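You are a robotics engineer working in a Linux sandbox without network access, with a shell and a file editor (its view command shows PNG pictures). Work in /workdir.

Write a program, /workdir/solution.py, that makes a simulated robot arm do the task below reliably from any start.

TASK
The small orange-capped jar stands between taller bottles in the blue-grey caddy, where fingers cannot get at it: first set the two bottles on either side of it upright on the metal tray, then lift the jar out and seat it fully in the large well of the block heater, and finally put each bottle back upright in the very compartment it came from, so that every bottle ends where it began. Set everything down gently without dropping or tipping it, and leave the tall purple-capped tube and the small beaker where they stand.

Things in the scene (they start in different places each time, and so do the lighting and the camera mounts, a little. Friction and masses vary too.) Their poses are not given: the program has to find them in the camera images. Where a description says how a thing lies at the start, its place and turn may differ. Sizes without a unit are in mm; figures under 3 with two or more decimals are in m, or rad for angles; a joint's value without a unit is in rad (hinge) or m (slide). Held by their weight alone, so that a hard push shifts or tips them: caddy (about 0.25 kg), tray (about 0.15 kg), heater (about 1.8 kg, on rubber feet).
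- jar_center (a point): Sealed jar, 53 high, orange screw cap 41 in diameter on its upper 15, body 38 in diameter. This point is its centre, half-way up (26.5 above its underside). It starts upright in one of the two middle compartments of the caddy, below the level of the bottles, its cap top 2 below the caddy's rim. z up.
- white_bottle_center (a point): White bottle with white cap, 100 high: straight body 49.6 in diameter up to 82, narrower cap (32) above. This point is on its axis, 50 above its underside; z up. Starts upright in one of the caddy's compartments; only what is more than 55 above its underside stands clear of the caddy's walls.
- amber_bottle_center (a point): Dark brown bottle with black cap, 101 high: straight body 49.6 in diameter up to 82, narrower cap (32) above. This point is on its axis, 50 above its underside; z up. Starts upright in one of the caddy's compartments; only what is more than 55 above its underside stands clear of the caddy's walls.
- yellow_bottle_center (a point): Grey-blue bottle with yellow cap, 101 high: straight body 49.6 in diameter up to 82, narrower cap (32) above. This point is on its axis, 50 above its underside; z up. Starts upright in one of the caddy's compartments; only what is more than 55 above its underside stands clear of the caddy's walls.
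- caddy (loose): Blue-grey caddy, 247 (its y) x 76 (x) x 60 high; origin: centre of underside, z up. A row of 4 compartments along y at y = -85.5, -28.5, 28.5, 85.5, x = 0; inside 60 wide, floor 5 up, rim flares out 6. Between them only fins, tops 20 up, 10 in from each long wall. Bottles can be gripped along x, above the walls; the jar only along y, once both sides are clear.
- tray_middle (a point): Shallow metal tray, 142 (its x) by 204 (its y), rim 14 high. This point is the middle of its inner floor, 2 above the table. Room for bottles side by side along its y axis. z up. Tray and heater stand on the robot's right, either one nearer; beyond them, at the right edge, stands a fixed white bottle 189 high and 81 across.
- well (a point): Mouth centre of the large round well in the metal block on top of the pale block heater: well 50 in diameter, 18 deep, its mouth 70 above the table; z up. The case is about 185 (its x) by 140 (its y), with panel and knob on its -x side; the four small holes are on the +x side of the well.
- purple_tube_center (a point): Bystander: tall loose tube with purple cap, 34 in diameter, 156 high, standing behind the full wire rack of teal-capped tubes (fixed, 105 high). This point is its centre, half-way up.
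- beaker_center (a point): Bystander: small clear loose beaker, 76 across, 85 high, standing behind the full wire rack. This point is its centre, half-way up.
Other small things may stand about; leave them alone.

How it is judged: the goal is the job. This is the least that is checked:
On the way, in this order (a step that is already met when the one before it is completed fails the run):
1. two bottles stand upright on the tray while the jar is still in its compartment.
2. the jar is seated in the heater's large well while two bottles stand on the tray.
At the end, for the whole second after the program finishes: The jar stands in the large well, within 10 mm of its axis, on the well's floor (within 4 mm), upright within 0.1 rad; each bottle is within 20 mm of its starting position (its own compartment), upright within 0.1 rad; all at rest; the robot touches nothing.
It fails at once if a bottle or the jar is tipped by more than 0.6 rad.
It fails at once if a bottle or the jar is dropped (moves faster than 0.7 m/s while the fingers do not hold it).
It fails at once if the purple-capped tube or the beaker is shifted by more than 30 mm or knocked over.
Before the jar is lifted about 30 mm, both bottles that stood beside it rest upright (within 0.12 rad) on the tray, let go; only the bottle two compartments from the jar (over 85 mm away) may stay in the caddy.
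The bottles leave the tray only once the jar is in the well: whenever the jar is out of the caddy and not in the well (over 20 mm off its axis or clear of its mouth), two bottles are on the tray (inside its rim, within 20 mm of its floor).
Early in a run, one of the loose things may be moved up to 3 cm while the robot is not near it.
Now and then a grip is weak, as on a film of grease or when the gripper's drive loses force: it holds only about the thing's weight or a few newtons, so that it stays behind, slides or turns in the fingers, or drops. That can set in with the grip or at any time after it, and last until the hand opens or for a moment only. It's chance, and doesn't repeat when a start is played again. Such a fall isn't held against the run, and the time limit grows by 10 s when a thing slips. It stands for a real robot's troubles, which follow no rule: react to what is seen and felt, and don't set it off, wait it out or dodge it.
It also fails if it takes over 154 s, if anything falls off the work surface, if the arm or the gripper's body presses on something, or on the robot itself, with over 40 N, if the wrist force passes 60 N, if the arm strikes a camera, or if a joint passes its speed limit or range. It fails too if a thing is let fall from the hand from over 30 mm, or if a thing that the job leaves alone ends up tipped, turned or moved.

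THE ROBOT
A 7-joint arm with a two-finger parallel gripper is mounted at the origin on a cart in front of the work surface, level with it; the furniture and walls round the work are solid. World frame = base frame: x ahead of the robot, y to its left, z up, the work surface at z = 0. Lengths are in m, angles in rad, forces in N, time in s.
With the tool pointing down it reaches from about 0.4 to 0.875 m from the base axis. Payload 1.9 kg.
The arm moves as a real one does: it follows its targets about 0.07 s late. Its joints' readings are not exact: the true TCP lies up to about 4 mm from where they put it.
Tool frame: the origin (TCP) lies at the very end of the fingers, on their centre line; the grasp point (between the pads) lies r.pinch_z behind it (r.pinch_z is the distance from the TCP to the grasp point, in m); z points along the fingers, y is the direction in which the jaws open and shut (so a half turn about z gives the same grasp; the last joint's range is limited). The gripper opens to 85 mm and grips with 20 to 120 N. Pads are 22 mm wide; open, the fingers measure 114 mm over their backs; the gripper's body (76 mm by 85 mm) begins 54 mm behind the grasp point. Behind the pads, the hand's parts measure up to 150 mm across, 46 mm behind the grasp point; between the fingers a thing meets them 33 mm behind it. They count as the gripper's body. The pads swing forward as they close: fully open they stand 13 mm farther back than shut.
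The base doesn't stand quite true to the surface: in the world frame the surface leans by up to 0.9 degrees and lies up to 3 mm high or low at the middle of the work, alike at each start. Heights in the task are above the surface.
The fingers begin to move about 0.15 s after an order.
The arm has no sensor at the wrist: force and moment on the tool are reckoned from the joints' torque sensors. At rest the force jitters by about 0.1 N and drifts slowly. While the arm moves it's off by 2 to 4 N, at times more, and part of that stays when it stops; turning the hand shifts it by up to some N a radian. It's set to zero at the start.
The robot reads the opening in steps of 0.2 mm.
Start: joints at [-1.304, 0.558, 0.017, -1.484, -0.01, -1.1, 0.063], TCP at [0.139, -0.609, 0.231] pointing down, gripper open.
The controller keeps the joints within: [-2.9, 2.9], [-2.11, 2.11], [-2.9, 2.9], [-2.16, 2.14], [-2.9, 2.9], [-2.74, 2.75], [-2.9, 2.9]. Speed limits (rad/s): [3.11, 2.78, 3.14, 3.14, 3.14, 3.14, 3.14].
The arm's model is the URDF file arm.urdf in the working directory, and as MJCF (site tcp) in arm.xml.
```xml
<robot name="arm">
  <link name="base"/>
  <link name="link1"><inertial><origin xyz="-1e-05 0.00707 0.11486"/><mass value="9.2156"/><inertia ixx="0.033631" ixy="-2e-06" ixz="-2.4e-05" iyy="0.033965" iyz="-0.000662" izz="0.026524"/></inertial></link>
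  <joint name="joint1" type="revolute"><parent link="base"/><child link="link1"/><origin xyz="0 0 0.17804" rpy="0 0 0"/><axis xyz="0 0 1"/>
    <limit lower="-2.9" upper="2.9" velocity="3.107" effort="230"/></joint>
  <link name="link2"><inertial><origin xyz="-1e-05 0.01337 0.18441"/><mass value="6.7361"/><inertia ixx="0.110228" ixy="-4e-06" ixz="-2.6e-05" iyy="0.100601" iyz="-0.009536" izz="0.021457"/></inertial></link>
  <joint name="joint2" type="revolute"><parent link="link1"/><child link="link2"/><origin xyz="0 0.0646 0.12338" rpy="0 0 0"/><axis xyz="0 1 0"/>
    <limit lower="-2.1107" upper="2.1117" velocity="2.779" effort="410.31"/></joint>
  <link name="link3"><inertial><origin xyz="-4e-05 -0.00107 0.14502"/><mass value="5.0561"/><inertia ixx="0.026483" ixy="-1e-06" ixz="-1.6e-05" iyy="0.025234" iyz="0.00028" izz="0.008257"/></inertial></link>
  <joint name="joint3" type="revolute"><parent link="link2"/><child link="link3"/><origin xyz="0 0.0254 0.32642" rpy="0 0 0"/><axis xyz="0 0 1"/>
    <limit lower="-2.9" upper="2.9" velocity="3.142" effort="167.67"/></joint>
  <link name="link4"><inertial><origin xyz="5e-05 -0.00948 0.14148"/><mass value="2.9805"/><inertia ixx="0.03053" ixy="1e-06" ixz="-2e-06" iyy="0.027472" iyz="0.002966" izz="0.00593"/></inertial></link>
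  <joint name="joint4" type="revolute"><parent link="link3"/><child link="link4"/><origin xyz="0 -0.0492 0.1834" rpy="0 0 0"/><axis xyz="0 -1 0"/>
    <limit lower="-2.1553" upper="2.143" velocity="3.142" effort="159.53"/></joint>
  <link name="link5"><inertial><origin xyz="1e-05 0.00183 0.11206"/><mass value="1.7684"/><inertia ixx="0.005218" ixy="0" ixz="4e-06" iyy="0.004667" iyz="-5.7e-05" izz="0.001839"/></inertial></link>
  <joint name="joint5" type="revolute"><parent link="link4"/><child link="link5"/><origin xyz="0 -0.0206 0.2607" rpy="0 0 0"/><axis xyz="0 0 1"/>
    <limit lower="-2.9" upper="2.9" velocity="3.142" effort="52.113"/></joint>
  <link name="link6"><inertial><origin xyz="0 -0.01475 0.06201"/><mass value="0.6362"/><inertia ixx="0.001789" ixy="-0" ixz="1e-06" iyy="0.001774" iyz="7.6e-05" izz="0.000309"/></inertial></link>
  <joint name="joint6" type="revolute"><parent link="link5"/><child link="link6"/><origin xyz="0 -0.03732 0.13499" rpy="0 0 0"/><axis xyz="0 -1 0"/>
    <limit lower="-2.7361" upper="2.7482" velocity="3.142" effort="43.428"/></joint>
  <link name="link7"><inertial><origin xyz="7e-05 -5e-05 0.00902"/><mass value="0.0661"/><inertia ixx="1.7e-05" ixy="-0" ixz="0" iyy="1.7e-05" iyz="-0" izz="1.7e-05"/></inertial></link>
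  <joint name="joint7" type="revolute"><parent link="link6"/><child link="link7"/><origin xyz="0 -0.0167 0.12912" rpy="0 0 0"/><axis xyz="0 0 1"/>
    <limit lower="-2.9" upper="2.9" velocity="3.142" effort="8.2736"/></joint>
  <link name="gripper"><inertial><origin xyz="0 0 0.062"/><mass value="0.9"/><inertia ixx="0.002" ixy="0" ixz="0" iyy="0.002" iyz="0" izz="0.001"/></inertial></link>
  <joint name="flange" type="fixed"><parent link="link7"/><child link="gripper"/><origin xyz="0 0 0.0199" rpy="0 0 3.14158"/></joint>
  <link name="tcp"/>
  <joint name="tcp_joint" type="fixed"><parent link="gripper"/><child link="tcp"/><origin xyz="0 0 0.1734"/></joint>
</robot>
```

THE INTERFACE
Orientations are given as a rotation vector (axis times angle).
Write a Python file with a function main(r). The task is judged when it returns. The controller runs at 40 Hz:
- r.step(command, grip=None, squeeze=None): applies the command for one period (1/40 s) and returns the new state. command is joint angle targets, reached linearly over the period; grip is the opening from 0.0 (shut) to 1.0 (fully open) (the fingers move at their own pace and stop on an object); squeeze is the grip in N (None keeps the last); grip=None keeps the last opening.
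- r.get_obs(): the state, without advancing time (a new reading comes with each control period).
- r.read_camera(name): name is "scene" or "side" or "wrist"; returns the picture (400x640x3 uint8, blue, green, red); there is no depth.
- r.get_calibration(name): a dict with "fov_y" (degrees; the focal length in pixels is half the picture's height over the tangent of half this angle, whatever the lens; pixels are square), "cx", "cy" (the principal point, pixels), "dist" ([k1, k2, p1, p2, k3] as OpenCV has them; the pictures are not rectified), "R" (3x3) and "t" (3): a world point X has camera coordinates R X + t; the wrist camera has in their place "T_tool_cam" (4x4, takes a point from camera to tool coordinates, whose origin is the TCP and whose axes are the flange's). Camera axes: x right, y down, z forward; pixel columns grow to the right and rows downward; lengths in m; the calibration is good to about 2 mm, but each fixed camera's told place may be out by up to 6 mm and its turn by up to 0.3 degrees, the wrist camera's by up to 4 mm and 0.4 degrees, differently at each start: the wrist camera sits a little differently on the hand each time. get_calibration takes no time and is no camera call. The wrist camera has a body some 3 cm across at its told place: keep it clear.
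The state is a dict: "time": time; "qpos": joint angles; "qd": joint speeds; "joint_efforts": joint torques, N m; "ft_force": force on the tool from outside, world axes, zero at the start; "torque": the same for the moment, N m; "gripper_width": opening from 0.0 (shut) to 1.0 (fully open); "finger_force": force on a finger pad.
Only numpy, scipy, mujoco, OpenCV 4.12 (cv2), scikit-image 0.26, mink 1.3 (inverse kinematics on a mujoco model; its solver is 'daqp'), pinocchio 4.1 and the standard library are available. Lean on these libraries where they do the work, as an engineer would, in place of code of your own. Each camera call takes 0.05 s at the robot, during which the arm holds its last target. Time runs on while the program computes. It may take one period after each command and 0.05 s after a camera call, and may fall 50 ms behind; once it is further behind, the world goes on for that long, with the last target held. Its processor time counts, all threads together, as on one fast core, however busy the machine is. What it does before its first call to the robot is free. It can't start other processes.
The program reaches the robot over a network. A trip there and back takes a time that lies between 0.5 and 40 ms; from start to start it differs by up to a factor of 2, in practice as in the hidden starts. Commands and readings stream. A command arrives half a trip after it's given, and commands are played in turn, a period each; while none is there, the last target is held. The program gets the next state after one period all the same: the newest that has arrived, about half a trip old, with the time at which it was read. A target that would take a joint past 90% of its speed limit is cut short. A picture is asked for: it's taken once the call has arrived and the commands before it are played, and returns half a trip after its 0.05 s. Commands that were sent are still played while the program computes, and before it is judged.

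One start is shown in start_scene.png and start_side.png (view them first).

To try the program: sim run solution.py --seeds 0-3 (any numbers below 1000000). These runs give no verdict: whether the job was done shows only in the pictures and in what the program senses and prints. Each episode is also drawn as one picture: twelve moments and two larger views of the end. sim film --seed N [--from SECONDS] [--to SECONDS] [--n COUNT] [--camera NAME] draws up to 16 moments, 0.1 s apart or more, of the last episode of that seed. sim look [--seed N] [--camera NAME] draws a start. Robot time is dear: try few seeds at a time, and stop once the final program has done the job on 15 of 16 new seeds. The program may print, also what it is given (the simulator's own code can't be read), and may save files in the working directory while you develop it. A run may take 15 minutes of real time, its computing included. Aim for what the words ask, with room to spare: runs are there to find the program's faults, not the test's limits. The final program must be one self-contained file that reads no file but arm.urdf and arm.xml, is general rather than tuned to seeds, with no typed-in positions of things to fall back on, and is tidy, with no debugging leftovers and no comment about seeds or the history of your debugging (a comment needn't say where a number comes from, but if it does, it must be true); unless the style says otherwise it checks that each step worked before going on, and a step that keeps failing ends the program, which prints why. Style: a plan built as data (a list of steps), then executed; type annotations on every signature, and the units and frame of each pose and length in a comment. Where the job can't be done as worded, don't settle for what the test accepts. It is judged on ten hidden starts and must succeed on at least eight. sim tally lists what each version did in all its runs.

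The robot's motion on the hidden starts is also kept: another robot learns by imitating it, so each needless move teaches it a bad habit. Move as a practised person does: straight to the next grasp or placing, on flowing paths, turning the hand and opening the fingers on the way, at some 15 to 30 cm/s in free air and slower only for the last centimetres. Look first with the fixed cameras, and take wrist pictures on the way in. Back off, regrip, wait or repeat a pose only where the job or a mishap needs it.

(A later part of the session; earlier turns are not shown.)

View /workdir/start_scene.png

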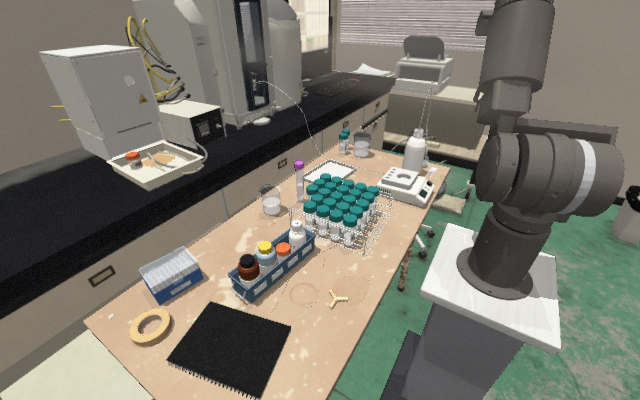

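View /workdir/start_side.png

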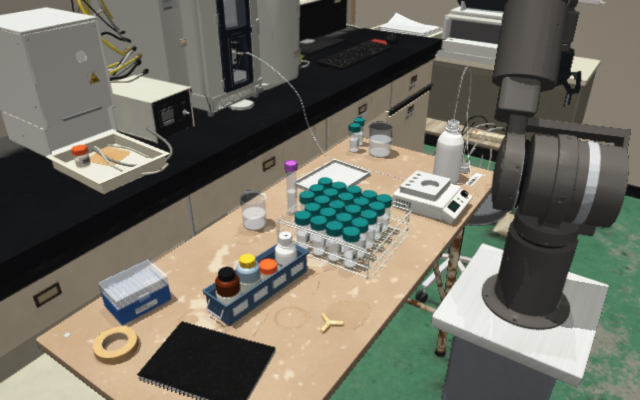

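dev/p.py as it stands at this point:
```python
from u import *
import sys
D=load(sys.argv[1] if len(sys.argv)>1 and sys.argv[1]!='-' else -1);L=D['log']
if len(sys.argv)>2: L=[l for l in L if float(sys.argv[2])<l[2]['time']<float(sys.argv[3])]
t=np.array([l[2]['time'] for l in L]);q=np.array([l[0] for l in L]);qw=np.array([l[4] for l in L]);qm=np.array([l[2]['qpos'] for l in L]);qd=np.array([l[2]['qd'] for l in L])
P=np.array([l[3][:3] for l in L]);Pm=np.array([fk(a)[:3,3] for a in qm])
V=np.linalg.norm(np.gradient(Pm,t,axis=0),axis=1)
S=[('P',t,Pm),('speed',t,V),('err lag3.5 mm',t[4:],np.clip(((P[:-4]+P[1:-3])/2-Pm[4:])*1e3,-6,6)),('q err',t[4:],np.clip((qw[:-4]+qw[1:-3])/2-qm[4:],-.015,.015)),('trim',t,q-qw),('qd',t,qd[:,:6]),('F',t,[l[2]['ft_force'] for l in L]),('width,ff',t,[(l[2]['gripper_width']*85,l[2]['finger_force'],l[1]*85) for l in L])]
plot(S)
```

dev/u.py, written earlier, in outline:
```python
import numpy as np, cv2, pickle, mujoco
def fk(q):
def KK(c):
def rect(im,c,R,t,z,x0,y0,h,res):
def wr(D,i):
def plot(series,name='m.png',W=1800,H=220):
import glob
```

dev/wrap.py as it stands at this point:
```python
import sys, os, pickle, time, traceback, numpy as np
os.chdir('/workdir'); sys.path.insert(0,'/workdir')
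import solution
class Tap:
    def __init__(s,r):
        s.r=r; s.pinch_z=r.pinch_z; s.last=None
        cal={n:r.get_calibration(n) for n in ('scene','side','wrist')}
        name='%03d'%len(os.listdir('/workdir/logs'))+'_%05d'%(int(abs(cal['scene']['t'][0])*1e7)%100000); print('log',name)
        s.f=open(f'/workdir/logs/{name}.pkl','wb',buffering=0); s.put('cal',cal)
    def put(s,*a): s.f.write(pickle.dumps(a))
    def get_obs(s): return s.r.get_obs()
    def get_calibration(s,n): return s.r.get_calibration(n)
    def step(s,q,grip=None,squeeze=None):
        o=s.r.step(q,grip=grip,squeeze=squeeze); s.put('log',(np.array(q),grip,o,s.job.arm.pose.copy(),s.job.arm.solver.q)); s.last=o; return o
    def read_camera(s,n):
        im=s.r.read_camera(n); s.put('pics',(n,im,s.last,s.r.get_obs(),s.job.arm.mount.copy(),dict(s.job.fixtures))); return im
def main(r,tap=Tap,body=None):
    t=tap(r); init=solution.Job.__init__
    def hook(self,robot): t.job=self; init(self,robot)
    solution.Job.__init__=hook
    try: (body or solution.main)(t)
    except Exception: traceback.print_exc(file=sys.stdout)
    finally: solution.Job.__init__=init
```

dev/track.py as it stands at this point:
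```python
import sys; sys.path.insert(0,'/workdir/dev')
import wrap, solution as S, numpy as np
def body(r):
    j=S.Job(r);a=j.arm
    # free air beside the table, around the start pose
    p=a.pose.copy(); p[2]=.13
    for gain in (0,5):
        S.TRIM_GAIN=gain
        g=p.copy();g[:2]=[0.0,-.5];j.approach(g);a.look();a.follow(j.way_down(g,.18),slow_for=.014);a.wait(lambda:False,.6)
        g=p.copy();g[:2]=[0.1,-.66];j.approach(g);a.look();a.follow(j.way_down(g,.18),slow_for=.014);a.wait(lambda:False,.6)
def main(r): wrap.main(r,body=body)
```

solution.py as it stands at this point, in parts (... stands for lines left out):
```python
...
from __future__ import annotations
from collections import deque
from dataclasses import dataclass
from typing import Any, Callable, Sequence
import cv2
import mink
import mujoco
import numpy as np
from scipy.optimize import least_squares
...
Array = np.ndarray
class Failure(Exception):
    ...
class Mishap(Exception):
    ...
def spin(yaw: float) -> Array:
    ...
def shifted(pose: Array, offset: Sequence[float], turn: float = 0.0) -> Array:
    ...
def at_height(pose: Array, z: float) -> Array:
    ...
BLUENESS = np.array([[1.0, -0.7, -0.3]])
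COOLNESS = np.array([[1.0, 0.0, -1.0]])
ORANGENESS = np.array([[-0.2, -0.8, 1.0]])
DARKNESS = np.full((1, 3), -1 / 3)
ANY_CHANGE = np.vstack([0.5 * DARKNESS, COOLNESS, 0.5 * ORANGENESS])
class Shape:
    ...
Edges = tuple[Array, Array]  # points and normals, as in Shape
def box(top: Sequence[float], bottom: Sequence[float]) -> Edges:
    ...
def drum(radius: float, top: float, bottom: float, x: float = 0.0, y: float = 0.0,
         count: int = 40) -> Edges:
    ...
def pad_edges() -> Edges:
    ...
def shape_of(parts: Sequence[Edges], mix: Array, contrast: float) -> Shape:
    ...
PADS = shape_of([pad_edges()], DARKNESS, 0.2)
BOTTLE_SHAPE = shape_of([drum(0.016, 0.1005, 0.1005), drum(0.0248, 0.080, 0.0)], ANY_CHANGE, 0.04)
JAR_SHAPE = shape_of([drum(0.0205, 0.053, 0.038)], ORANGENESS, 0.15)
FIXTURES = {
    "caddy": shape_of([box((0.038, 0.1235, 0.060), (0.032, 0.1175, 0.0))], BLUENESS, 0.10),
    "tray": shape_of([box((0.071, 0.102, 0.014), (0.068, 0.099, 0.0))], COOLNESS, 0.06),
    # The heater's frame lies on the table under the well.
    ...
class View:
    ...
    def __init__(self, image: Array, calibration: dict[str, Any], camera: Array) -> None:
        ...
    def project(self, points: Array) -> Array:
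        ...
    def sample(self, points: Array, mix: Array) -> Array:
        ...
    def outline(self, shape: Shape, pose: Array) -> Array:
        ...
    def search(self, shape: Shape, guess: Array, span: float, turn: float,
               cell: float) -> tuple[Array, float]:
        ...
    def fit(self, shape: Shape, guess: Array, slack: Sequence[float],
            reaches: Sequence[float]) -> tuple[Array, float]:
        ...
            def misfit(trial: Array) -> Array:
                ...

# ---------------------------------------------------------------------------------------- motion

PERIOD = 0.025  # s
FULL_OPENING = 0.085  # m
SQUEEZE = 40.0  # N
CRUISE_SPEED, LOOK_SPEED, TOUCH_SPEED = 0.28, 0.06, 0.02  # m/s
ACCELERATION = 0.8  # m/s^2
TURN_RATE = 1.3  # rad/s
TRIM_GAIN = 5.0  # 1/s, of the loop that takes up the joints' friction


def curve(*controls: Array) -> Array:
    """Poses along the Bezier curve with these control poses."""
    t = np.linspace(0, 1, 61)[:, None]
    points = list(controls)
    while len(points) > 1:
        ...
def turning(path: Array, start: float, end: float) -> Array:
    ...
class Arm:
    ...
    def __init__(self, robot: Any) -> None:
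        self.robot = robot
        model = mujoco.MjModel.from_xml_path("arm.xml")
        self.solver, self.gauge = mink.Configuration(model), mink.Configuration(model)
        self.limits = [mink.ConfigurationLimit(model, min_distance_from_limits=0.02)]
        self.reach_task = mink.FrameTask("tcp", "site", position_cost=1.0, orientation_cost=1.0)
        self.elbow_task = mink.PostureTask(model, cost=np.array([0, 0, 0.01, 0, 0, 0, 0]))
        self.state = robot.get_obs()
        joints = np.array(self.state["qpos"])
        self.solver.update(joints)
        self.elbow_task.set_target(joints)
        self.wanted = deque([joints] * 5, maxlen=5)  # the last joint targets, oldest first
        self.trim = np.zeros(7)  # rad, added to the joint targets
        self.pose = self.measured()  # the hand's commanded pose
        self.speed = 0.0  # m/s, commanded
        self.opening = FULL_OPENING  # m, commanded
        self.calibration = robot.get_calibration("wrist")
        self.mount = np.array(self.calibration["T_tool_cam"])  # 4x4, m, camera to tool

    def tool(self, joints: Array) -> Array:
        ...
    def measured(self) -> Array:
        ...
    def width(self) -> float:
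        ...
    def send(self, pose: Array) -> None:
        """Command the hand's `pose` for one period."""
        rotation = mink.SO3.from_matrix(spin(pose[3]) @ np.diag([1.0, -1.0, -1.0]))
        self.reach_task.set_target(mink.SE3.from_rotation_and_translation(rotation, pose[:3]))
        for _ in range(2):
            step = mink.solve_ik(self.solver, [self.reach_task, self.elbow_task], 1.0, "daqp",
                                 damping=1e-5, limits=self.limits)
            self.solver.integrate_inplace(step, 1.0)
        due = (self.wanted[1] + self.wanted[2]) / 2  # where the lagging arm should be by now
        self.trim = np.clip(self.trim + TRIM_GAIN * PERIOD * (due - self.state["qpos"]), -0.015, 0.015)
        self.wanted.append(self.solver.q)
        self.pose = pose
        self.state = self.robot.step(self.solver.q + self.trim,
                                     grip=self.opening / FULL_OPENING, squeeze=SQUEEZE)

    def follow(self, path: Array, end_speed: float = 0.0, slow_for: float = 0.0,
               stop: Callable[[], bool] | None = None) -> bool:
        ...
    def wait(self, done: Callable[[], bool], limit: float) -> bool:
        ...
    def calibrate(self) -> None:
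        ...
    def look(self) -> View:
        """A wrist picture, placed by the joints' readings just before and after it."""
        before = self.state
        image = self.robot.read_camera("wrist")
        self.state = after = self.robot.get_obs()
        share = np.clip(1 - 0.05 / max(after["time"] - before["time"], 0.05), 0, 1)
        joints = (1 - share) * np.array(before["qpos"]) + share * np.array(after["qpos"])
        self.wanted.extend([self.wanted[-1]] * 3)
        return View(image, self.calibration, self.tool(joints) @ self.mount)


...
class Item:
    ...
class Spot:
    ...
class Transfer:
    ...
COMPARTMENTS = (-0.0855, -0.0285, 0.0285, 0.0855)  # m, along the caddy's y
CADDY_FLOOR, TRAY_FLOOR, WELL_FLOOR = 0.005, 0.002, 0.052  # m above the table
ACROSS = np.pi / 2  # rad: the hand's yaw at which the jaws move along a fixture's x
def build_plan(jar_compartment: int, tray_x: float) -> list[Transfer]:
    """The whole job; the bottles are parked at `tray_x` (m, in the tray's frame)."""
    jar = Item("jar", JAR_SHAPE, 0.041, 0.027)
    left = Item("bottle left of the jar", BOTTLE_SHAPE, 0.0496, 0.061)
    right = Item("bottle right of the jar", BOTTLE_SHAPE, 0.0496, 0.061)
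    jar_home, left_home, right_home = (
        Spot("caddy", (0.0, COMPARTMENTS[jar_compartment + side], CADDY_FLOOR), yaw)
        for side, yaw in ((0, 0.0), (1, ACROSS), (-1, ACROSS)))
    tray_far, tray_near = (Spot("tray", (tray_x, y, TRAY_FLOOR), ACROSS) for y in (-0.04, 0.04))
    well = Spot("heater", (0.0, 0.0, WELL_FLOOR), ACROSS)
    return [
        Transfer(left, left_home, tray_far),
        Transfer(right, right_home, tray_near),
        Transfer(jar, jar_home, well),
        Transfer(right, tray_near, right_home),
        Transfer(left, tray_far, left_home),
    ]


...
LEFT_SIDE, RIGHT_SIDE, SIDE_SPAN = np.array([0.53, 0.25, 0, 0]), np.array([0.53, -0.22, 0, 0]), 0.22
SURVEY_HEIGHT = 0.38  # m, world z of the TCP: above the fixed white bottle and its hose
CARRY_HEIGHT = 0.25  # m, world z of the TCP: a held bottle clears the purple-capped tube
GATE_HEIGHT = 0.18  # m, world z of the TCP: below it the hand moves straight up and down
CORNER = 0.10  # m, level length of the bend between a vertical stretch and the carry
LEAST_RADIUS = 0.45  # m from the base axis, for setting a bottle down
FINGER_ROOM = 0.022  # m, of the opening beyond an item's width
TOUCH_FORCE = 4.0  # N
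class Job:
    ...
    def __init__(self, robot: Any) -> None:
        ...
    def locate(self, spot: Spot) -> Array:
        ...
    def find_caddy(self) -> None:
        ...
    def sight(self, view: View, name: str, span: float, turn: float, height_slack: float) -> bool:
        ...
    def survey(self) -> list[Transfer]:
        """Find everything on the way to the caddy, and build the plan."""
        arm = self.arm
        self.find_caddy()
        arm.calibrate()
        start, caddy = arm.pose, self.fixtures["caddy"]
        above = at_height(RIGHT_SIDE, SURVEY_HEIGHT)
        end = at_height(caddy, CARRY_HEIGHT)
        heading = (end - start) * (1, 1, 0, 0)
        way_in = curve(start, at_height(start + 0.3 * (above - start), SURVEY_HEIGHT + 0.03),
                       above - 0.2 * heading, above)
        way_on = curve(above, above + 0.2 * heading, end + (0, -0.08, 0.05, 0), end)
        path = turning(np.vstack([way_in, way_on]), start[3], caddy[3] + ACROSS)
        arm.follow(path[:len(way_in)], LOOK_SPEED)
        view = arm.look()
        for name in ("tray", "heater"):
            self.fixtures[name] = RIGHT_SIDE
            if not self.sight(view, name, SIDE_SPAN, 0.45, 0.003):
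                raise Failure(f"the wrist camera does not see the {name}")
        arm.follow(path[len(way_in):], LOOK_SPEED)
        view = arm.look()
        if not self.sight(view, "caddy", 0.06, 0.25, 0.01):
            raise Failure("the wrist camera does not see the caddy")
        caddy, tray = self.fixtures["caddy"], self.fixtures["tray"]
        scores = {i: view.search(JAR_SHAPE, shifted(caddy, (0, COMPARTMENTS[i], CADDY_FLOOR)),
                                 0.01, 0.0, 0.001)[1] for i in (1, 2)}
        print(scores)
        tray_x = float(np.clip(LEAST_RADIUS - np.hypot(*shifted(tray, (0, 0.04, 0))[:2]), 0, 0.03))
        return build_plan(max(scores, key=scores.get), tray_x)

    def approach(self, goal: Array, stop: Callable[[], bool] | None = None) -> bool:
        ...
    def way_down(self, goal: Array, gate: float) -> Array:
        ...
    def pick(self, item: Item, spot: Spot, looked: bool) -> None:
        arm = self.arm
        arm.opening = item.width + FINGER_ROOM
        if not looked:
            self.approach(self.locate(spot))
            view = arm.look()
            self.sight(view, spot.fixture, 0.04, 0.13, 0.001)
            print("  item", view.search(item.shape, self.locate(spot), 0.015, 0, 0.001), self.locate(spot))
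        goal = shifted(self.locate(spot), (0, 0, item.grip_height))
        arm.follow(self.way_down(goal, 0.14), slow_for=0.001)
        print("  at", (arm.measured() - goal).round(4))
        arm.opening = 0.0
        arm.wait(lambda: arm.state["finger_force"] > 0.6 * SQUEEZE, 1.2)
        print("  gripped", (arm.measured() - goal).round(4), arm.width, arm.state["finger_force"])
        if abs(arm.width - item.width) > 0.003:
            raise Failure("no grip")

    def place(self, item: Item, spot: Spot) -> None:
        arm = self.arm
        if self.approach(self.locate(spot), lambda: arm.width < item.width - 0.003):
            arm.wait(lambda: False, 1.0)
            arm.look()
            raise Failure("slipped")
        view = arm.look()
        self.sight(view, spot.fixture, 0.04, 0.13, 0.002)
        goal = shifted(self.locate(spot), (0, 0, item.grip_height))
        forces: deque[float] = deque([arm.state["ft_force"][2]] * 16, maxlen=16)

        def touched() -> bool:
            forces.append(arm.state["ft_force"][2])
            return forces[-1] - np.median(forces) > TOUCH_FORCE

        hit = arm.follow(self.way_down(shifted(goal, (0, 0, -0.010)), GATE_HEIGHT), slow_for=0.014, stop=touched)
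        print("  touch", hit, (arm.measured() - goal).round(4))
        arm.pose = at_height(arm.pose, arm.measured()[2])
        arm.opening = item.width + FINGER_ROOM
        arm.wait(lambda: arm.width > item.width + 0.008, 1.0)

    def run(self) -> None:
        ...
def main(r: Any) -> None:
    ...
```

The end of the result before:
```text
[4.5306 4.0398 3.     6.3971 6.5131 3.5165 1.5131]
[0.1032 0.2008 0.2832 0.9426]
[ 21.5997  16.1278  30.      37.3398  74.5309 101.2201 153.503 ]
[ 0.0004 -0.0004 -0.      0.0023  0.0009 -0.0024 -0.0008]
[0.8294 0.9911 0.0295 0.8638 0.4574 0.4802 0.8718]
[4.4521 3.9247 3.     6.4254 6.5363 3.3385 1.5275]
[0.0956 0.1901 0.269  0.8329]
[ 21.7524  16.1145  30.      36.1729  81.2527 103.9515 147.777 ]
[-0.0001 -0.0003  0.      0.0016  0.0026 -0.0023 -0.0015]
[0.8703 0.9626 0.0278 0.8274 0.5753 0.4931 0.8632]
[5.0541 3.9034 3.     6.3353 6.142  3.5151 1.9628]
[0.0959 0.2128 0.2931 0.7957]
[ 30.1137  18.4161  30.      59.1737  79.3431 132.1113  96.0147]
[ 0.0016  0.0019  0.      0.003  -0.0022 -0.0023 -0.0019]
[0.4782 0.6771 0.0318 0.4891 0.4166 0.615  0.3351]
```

```bash
cd /workdir; python - <<'E'
s=open('solution.py').read()
s=s.replace('''TRIM_GAIN = 5.0  # 1/s, of the loop that takes up the joints' friction
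''','''# Friction keeps each moving joint this far (rad) behind its target. The arm's controller takes
# that up within TAKE_UP_TIME (s), but only while all joints are slower than TAKE_UP_SPEED (rad/s).
DRAG = np.array([4.6, 4.0, 4.0, 6.4, 6.0, 3.5, 1.6]) * 1e-3
TAKE_UP_TIME, TAKE_UP_SPEED = 0.2, 0.28
''')
s=s.replace('''        self.wanted = deque([joints] * 5, maxlen=5)  # the last joint targets, oldest first
''','''        self.direction = np.zeros(7)  # -1 to 1, of each joint's latest motion
''')
s=s.replace('''        for _ in range(2):
            step = mink''','''        before = self.solver.q
        for _ in range(2):
            step = mink''')
a=s.index("        due = (self.wanted");b=s.index("        self.pose = pose\n")
s=s[:a]+'''        change = self.solver.q - before
        direction = np.clip(self.direction + change / 0.0015, -1, 1)
        taking_up = 1 / (1 + (np.abs(change).max() / PERIOD / TAKE_UP_SPEED) ** 6)
        self.trim += DRAG * (direction - self.direction) - self.trim * taking_up * PERIOD / TAKE_UP_TIME
        self.direction = direction
'''+s[b:]
s=s.replace("        self.wanted.extend([self.wanted[-1]] * 3)\n","        self.trim *= np.exp(-(after[\"time\"] - before[\"time\"]) / TAKE_UP_TIME)\n")
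open('solution.py','w').write(s)
s=open('dev/track.py').read()
s=s.replace("(0,5)","(0,)").replace("        S.TRIM_GAIN=gain\n","").replace("def main","""        g=p.copy();g[:2]=[-0.05,-.55];j.approach(g);a.look();a.follow(j.way_down(g,.18),slow_for=.002);a.wait(lambda:False,.6)
def main""")
open('dev/track.py','w').write(s)
E
sim run dev/track.py --seeds 1; python dev/p.py
```

View /workdir/m.png

```text
seed 1: ran (10.79 s)
  peaks (forces smoothed over 0.04 s; joint_speed as a share of its limit): {'wrist_N': 1.84, 'joint_speed': 0.23}
  printed:
    log 001_76689
seed 1 drawn, picture: /workdir/pics/film_6_1.png
1 run
```

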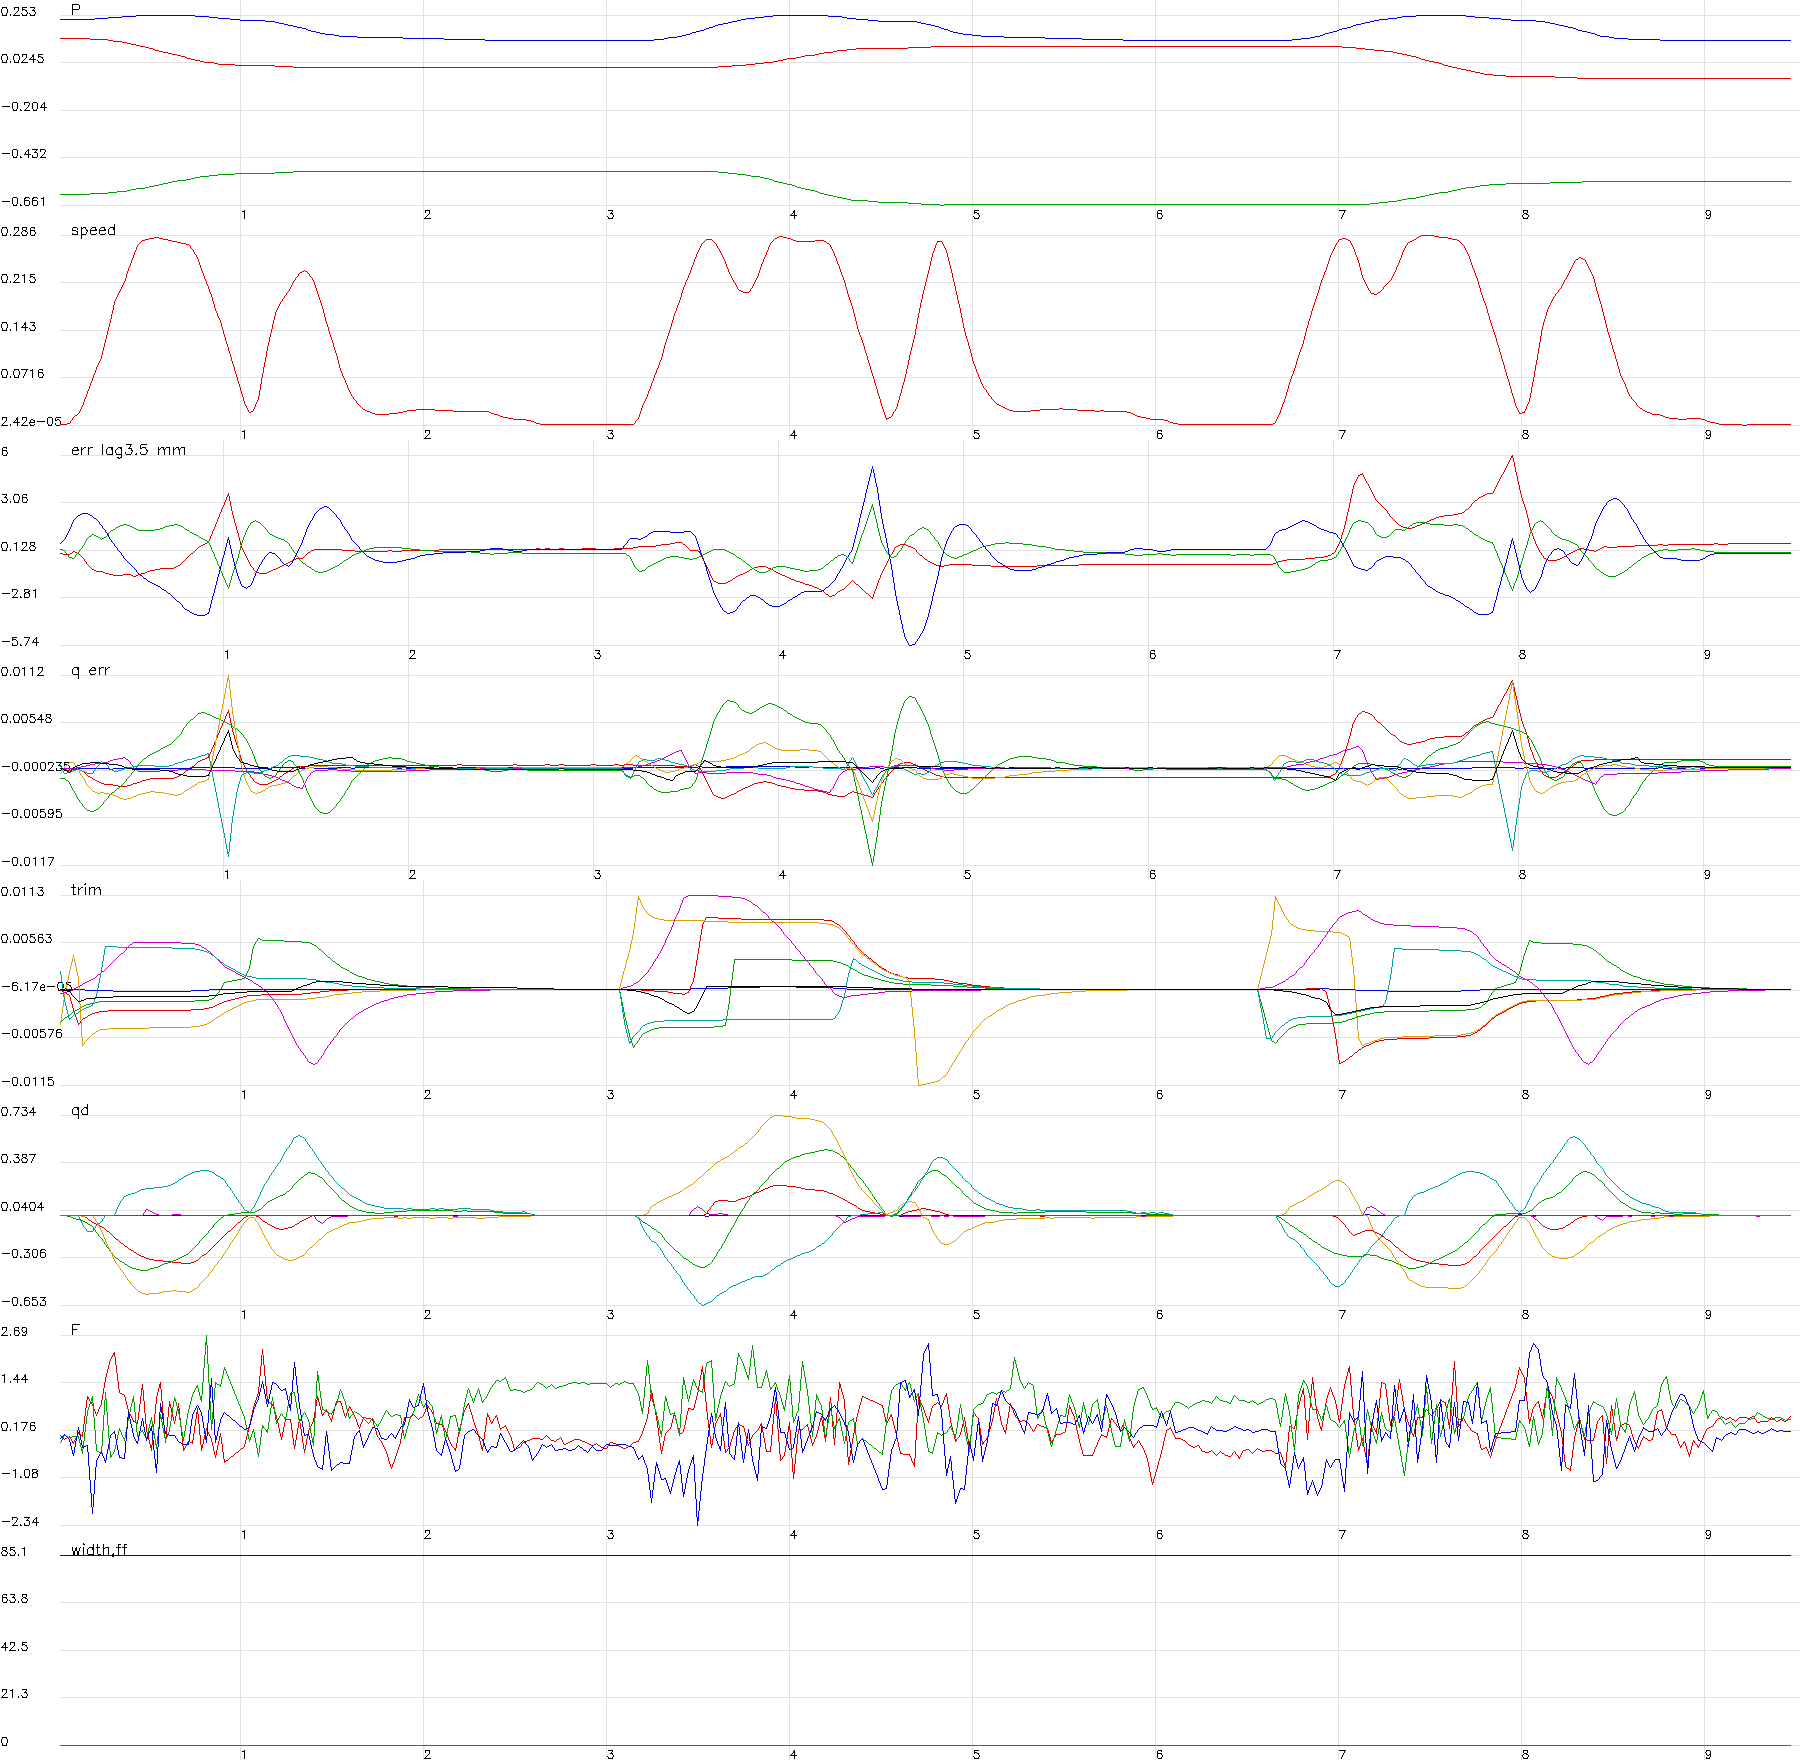

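```bash
cd /workdir; python - <<'E'
s=open('solution.py').read()
s=s.replace('''        self.sight(view, spot.fixture, 0.04, 0.13, 0.002)
''','''        if spot.fixture == "caddy":
            print(view.fit(FIXTURES["caddy"], self.fixtures["caddy"], (.002,.002,0,.02), (.004,.002)))
        else:
            self.sight(view, spot.fixture, 0.04, 0.13, 0.002)
''').replace("ACCELERATION = 0.8","ACCELERATION = 0.7")
s=s.replace('''        if abs(arm.width - item.width) > 0.003:''','''        arm.look()
        if abs(arm.width - item.width) > 0.003:''').replace("0.0496, 0.061","0.048, 0.061").replace("0.041, 0.027","0.0396, 0.027")
s=s.replace('''item.width + 0.008, 1.0)
''','''item.width + 0.008, 1.0)
        arm.look()
''')
open('solution.py','w').write(s)
E
cat > dev/pics.py <<'E'
from u import *
import sys
D=load(sys.argv[1] if len(sys.argv)>1 else -1);ims=[]
for p in D['pics'][3:]:
    im=p[1].copy();cv2.putText(im,'%.1f'%p[3]['time'],(5,20),0,.7,(0,255,255),2);ims.append(im[:,80:580])
while len(ims)%4: ims.append(0*ims[0])
cv2.imwrite('m0.png',np.vstack([np.hstack(ims[i:i+4]) for i in range(0,len(ims),4)]))
E
sim run dev/wrap.py --seeds 0; python dev/p.py - 4 30; python dev/pics.py
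```

View /workdir/m.png

View /workdir/m0.png

```text
seed 0: ran (47.78 s, 0.07 s of it while the program computed)
  peaks (forces smoothed over 0.04 s; joint_speed as a share of its limit): {'wrist_N': 36.95, 'joint_speed': 0.55}
  printed:
    log 002_80853
    [(array([ 0.515,  0.265,  0.   , -0.3  ]), 0.6643717885017395), (array([ 0.51,  0.28,  0.  , -0.3 ]), 0.7111482620239258)]
    pads [-1.13686697e-03 -2.15314496e-03  9.57452852e-05  0.00000000e+00] 1.0
      t=2.8 tray [ 0.6722 -0.2167  0.0009 -0.0482] 0.88 0.9
      t=2.8 heater [ 0.439  -0.2084  0.0045  0.0608] 0.71 0.94
      t=5.1 caddy [ 0.52    0.2597 -0.0016 -0.2912] 0.92 0.96
    {1: 0.9543116688728333, 2: 0.6831084489822388}
    bottle left of the jar
      at [ 0.0015 -0.0016  0.0017 -0.0034]
      gripped [ 0.0008 -0.0006  0.0006 -0.0013] 0.04812154566744731 39.45877432823181
      t=9.8 tray [ 0.6828 -0.2064 -0.     -0.0466] 0.78 0.83
      touch True [ 0.0001 -0.0003 -0.0043 -0.0003]
    bottle right of the jar
      t=14.4 caddy [ 0.5197  0.2597 -0.0017 -0.2909] 0.85 0.71
      item (array([0.49719933, 0.17974725, 0.00326928, 1.27985714]), 0.654915452003479) [0.49519933 0.17774725 0.00326928 1.27985714]
      at [ 0.0001  0.0001  0.0017 -0.0007]
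      gripped [ 0.0004 -0.0001  0.0005  0.0005] 0.04812154566744731 38.895272612571716
      t=18.4 tray [ 6.832e-01 -2.055e-01  2.000e-04 -4.660e-02] 0.7 0.67
      touch True [-0.     -0.0007 -0.004  -0.0009]
    jar
      t=23.1 caddy [ 0.5199  0.2626 -0.0021 -0.2847] 0.94 0.77
      item (array([ 0.51184661,  0.23427779,  0.00286084, -0.28471786]), 0.9648906588554382) [ 0.51184661  0.23527779  0.00286084 -0.28471786]
      at [ 0.      0.0005  0.0017 -0.0001]
      gripped [0.0003 0.0003 0.0006 0.0012] 0.039629508196721314 38.51043999195099
      t=27.8 heater [ 0.4349 -0.2083 -0.0036  0.0706] 0.55 0.67
      touch True [-0.     -0.0007 -0.0007 -0.0015]
    bottle right of the jar
      t=31.3 tray [ 6.828e-01 -2.063e-01 -3.000e-04 -4.560e-02] 0.85 0.98
      item (array([ 0.68266848, -0.16230071,  0.00166381,  1.52522354]), 0.2766192853450775) [ 0.68466848 -0.16630071  0.00166381  1.52522354]
      at [0.0005 0.0001 0.0019 0.0003]
      gripped [0.0004 0.0001 0.0006 0.0002] 0.04796428571428571 40.036770701408386
    (array([ 0.51975792,  0.25946672, -0.00213916, -0.29023426]), 0.6282051282051282)
      touch True [ 0.0002  0.0003  0.0052 -0.0003]
    bottle left of the jar
      t=39.4 tray [ 0.6834 -0.2063 -0.0007 -0.0468] 0.97 1.0
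      item (array([ 6.79549976e-01, -2.44264390e-01,  1.34563828e-03,  1.52402480e+00]), 0.8368803262710571) [ 6.81549976e-01 -2.46264390e-01  1.34563828e-03  1.52402480e+00]
      at [ 0.0002 -0.0005  0.0018 -0.0004]
      gripped [ 0.0002 -0.0006  0.0006 -0.0005] 0.04780702576112412 40.31122148036957
    (array([ 0.52049154,  0.2597847 , -0.00213916, -0.29276231]), 0.6282051282051282)
      touch True [-0.0001  0.0006  0.0056  0.0009]
seed 0 drawn, picture: /workdir/pics/film_7_0.png
1 run
```

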